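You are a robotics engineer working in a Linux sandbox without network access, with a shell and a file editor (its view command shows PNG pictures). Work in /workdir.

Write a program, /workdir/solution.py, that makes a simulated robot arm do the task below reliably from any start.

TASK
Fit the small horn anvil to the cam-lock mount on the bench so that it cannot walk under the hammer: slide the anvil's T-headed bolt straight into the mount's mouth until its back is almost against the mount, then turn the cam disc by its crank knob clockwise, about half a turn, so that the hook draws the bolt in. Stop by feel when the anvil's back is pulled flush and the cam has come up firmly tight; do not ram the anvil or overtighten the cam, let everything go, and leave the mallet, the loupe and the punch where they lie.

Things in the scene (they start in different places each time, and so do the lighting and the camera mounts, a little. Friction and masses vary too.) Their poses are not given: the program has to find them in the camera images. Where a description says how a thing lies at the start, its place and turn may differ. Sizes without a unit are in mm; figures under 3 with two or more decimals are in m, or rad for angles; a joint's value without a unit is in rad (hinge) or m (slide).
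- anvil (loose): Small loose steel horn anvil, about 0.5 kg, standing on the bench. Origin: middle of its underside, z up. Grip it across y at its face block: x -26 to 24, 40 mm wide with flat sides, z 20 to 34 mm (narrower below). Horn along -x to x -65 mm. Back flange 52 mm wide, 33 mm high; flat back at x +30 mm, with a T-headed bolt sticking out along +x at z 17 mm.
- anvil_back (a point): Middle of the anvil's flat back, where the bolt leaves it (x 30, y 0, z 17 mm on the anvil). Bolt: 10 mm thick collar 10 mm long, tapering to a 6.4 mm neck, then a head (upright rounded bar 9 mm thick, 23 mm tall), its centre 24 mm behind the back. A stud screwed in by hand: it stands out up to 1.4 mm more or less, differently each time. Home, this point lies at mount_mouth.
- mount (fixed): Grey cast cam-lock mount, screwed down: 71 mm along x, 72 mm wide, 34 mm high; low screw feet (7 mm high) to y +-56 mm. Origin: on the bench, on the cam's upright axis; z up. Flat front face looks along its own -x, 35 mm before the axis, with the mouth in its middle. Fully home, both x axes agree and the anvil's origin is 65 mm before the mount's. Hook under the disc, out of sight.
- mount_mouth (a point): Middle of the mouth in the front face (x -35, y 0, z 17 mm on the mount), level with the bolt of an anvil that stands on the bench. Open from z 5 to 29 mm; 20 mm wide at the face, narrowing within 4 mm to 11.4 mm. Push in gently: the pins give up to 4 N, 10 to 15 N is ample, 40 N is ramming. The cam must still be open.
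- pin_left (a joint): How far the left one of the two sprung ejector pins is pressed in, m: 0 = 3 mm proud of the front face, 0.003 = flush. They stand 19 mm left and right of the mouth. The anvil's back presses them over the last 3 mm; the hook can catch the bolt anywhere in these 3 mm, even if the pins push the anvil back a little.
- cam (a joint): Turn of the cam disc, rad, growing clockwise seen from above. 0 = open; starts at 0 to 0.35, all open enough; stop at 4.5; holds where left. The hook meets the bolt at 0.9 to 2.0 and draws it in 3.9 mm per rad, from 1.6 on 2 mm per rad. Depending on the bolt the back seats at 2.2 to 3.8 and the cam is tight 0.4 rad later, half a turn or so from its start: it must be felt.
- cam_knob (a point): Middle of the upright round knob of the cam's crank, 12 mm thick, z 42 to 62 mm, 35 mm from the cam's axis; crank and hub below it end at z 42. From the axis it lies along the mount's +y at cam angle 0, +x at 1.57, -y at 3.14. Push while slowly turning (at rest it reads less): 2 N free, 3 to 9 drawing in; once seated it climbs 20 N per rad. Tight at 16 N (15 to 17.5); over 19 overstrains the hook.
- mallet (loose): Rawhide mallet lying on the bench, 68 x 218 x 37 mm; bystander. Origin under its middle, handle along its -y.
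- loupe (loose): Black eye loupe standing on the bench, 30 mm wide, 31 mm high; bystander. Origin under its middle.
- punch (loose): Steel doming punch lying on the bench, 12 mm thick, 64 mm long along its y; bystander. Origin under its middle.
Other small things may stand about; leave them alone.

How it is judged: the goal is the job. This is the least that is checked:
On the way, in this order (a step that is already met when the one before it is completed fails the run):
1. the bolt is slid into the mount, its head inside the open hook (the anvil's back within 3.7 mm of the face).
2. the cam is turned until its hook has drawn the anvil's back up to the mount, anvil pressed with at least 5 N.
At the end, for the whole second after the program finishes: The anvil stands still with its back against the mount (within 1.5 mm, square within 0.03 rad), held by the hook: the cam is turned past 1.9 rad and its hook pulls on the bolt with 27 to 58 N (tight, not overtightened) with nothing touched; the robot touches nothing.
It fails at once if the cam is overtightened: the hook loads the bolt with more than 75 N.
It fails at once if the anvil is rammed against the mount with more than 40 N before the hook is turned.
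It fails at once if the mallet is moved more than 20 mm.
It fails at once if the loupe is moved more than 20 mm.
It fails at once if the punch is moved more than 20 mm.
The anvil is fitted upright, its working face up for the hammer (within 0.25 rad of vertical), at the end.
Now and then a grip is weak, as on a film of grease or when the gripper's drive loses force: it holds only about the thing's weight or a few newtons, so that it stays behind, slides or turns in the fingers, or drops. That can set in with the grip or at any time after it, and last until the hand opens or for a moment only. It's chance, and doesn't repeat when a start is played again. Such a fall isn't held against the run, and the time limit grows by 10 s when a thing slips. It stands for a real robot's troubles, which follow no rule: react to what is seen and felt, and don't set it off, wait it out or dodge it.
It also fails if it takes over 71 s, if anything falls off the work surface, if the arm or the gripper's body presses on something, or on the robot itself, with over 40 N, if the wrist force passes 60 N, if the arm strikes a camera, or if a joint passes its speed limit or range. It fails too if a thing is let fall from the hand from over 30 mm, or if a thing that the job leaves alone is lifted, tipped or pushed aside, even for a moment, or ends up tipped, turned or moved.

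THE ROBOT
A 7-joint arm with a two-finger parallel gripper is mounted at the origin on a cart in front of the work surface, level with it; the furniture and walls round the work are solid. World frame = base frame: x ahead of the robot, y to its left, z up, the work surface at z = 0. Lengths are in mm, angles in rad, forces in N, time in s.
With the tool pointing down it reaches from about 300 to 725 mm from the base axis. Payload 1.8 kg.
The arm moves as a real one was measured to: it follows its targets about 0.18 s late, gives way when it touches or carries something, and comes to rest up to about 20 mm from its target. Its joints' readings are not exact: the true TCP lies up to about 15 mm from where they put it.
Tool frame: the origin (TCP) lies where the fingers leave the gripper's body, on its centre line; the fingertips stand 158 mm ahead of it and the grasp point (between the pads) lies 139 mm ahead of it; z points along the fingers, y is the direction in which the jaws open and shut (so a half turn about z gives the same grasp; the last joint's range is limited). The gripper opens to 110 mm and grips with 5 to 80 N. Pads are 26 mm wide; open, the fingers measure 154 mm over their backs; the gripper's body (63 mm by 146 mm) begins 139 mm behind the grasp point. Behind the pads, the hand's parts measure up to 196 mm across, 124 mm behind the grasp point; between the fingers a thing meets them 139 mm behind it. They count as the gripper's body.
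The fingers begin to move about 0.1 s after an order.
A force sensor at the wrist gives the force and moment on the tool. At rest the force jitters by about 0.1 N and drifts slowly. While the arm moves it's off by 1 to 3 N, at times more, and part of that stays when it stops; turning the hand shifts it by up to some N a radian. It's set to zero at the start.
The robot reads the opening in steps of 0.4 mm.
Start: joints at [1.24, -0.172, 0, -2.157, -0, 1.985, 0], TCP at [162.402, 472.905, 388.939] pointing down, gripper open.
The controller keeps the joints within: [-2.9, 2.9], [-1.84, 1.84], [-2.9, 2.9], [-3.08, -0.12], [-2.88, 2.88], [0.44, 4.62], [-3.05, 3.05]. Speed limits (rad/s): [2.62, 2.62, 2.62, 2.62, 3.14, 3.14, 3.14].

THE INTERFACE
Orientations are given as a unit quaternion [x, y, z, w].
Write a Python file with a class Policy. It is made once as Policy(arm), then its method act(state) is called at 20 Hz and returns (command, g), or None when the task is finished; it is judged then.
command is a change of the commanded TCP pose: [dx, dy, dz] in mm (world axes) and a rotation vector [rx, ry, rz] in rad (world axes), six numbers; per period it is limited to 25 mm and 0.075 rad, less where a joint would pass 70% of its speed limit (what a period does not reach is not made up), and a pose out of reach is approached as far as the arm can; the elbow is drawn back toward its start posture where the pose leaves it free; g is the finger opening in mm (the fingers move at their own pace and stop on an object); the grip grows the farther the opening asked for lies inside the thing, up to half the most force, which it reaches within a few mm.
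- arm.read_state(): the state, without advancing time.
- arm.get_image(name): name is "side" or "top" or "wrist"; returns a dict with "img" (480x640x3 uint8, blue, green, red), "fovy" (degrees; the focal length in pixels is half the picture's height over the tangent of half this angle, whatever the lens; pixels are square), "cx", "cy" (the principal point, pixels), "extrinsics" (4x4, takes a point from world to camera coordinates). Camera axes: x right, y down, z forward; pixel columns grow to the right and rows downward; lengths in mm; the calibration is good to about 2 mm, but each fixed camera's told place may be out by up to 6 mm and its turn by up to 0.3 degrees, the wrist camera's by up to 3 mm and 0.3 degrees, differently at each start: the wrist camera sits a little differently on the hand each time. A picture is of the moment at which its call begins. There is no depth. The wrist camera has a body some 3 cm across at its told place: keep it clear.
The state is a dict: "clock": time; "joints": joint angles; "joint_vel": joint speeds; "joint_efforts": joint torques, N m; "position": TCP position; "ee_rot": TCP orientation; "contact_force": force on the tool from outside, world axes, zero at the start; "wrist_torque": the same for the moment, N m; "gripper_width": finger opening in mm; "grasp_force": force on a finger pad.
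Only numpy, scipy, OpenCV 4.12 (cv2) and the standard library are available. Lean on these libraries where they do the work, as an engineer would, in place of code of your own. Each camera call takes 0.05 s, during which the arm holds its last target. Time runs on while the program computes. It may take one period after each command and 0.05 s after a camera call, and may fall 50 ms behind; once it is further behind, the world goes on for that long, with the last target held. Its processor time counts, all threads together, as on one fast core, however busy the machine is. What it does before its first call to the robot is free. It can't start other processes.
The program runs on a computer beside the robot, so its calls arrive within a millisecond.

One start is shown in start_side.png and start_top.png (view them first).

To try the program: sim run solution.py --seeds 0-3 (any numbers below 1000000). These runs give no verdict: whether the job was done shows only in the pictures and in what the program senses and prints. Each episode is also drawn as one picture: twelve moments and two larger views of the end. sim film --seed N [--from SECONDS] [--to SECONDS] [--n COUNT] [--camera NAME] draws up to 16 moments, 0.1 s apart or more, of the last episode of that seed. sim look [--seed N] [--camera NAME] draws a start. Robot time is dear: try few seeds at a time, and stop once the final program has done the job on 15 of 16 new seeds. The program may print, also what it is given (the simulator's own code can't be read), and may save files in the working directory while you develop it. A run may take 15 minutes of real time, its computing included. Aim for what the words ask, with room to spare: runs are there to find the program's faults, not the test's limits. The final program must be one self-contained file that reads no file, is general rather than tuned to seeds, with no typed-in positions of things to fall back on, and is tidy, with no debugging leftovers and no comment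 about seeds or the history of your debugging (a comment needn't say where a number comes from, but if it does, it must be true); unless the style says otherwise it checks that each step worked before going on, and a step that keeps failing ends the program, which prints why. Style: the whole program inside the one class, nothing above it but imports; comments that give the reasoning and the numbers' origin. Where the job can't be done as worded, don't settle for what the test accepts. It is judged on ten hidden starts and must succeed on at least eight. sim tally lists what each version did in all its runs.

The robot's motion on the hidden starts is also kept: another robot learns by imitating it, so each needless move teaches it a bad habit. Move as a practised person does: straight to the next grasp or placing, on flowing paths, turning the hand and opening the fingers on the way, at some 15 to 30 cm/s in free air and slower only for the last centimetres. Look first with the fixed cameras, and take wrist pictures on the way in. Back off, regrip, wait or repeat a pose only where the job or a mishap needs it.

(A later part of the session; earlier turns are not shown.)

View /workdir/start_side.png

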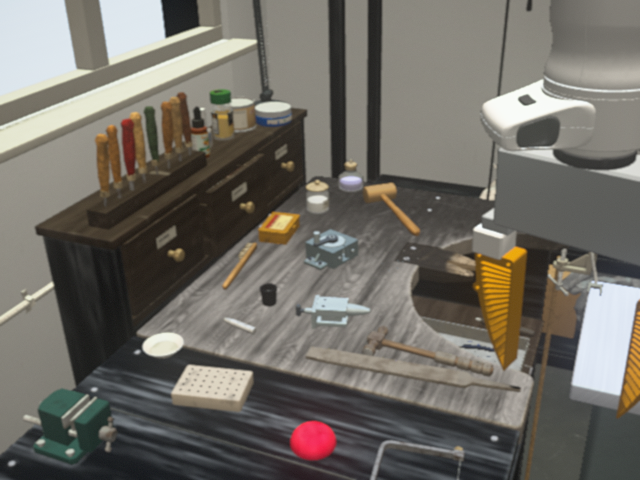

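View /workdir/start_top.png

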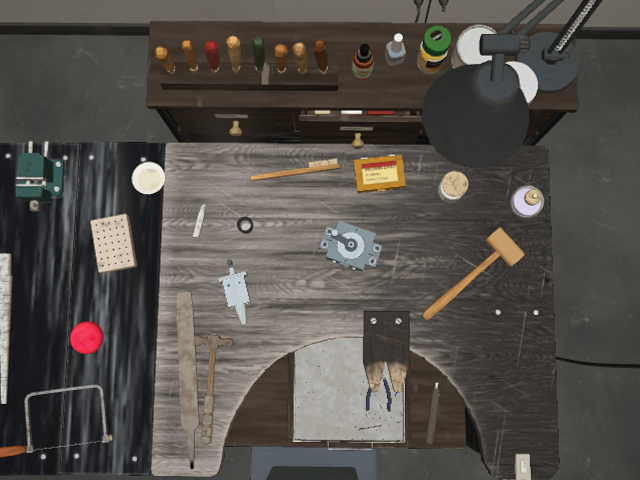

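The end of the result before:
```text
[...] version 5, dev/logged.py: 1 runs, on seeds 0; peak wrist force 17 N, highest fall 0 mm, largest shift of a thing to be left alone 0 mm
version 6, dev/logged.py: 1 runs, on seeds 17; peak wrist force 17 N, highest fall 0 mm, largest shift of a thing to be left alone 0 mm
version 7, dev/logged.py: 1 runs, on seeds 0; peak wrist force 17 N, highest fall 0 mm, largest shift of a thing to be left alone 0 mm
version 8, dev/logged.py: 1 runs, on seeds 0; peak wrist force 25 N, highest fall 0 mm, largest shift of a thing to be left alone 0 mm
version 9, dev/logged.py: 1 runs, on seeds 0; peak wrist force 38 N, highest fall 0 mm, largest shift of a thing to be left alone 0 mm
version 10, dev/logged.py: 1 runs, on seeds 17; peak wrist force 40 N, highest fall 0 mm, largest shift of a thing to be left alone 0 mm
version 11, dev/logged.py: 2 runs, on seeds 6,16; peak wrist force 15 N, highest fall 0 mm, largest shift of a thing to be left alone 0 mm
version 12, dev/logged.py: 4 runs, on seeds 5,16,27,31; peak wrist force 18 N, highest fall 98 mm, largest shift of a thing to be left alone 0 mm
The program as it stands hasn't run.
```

View /workdir/start_top.png

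```bash
cd /workdir && cat dev/show.py dev/tvis.py dev/inj_back.py; ls data tops *.png | head -120
```

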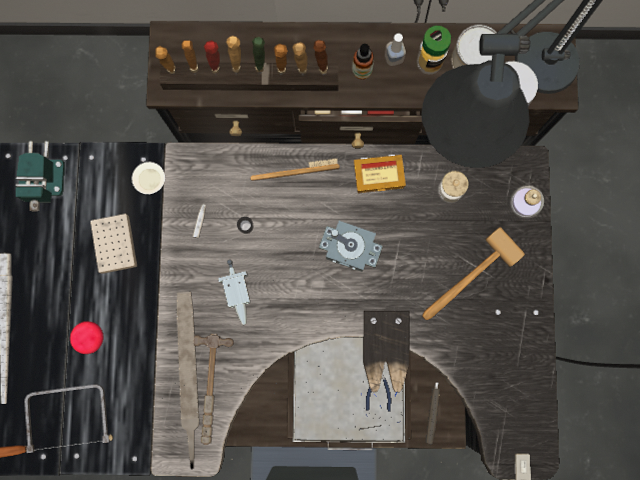

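```text
import sys,pickle;sys.path[:0]=['.','dev']
import numpy as np,cv2
from plot import plot
from solution import Policy
from scipy.spatial.transform import Rotation as R
np.set_printoptions(precision=2,suppress=True,linewidth=200)
L,I,E=pickle.load(open('data/s%s.pkl'%sys.argv[1],'rb'));p=Policy(None);p.sense=lambda s:None
G=lambda k:np.array([l[k] for l in L]);t=G('clock');tip=G('tip');goal=G('goal')
ph=''
for l in L:
    if l['phase']!=ph: ph=l['phase'];print('%.2f'%l['clock'],ph,l['tip'],'held',l['held'])
for e in E: print('  %.2f im%d'%e[:2],e[2],e[4][:3],'%.3f'%e[4][3],'share %.2f'%e[5],'moved',(e[4]-e[3])[:3])
due=np.array([np.interp(t-.2,t,goal[:,k]) for k in range(4)]).T;e=tip-due
tilt=np.array([(R.from_quat(l['ee_rot'])*p.upright(l['tip'][3]).inv()).as_rotvec()[:2] for l in L])
F=G('force');c,s=np.cos(tip[:,3]),np.sin(tip[:,3]);Ft=np.c_[F[:,0]*c+F[:,1]*s,-F[:,0]*s+F[:,1]*c,F[:,2]]
plot([('z',t,np.clip(np.c_[tip[:,2],due[:,2]],0,100)),('speed',t,np.linalg.norm(np.gradient(tip[:,:3],t,axis=0),axis=1)),('err',t,np.clip(e[:,:3],-10,10)),('tilt,yaw',t,np.clip(np.c_[tilt,e[:,3]],-.04,.04)),('F hand axes',t,Ft),('torque',t,G('wrist_torque')),('width,grasp',t,np.c_[np.minimum(G('gripper_width'),70),G('grasp_force')]),('cam',t,G('cam'))],H=180)
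class A:
    def read_state(s): return s.st
    def get_image(s,n): return s.im
p.arm=a=A();out=[]
for k,(n,st,im) in enumerate(I):
    a.st,a.im=st,im;v=p.look(n);img=im['img'].copy()
    for e in E:
        if e[1]==k:
            for u in p.project(v,e[4],p.shapes[e[2]]['edges'][:,:3]): cv2.circle(img,tuple(np.round(np.clip(u,-9,999)).astype(int)),0,(0,0,255),-1)
    cv2.putText(img,'%d %.2f'%(k,st['clock']),(130,25),0,.7,(0,255,0),2);out.append(img[:400,120:520])
out+=[out[0]*0]*(-len(out)%5)
cv2.imwrite('m2.png',np.vstack([np.hstack(out[i:i+5]) for i in range(0,len(out),5)]))
import sys,pickle,glob,time;sys.path[:0]=['.','dev']
import numpy as np,cv2
cv2.setNumThreads(1)
from solution import Policy
np.set_printoptions(precision=3,suppress=True,linewidth=200)
log,ims=pickle.load(open('data/p1.pkl','rb'))
st0,d0=pickle.load(open(sorted(glob.glob('data/p0_*'))[0],'rb'))
class Arm:
    def read_state(s): return s.st
    def get_image(s,n): return s.im
a=Arm();p=Policy(a);out=[];p.sense=lambda s:None
om=p.match
def m(*x):
    r=om(*x);sc.append(round(r[1],2));return r
p.match=m
for s in range(36):
    a.st=st0;a.im=dict(d0['top'],img=cv2.imread(f'tops/{s}.png'));t=time.time();sc=[]
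    try: p.survey()
    except Exception as e: print(s,e,sc);continue
    print(s,'%.2f'%(time.time()-t),p.anvil,p.mount,'%.2f'%p.cam,sc)
    v=p.look('top');im=cv2.resize(a.im['img'],None,fx=4,fy=4)
    for n,po in(('anvil',p.anvil),('mount',p.mount)):
        for u in p.project(v,po,p.shapes[n]['edges'][:,:3]): cv2.circle(im,tuple((u*4+1.5).astype(int)),1,(0,0,255),-1)
        c=(p.project(v,po,np.array([[0,0,34.]]))[0]*4).astype(int);out.append(cv2.resize(im[c[1]-150:c[1]+150,c[0]-150:c[0]+150],(160,160),interpolation=cv2.INTER_AREA))
    if s==0: A0,M0=p.anvil,p.mount
out+=[out[0]*0]*(72-len(out))
cv2.imwrite('m.png',np.vstack([np.hstack(out[i:i+12]) for i in range(0,72,12)]))
of=p.fit_edges
def f(*x):
    r=of(*x);sc.append(round(r[1],2));return r
p.fit_edges=f
for t_,n,st,im in ims:
    if n!='wrist':continue
    a.st=st;a.im=im;t=time.time();v=p.look()
    for n,g in(('anvil',A0),('mount',M0)):
        sc=[];r=p.find(n,v,g,30,.1)
        if r is not None and n=='mount': p.mount=r;sc.append(p.cam_angle(v))
        print(t_,n,r,sc,'%.3f'%(time.time()-t));t=time.time()
P1=Policy
class Policy(P1):
    def turn_cam(s):
        s.opening=14;s.free=False
        yield from s.wait(.1)
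        for sign in (1,-1):
            aim,rate,push,top=s.cam,0.,0.,s.cam
            while (push<16 and aim<5) if sign>0 else s.cam>top-1.4:
                rate=min(rate+3*s.dt,1.1 if s.cam<1.4 else .35);aim+=sign*rate*s.dt
                facing=aim if abs(aim-s.cam)<rate*.2+.03 else s.cam+sign*(rate*.2+.03)
                along=s.heading(s.mount[3]-facing);s.goal=s.knob_pose(facing)+np.r_[35*(aim-facing)*along,0]
                s.load+=.4*(.9*sign*push*along-s.load)
                yield
                x,y=s.relative(s.mount,s.tip)[:2];s.cam+=s.wrap(np.arctan2(x,y)-s.cam);push+=.5*(2*s.state['grasp_force']-push)
            s.stay([0,1,3]);s.trim[:2]=0
            for k in (.6,.5,0,0,0,0,0,0): s.load*=k;yield
        yield from s.open_hand(34)
m.png
m2.png
m3.png
start_side.png
start_top.png

data:
cq.pkl
last.txt
p0_1799216728073.pkl
p0_1799216728299.pkl
p1.pkl
s0.pkl
s1.pkl
s16.pkl
s17.pkl
s27.pkl
s31.pkl
s5.pkl
s6.pkl

tops:
0.png
1.png
10.png
11.png
12.png
13.png
14.png
15.png
16.png
17.png
18.png
19.png
2.png
20.png
21.png
22.png
23.png
24.png
25.png
26.png
27.png
28.png
29.png
3.png
30.png
31.png
32.png
33.png
34.png
35.png
4.png
5.png
6.png
7.png
8.png
9.png
```

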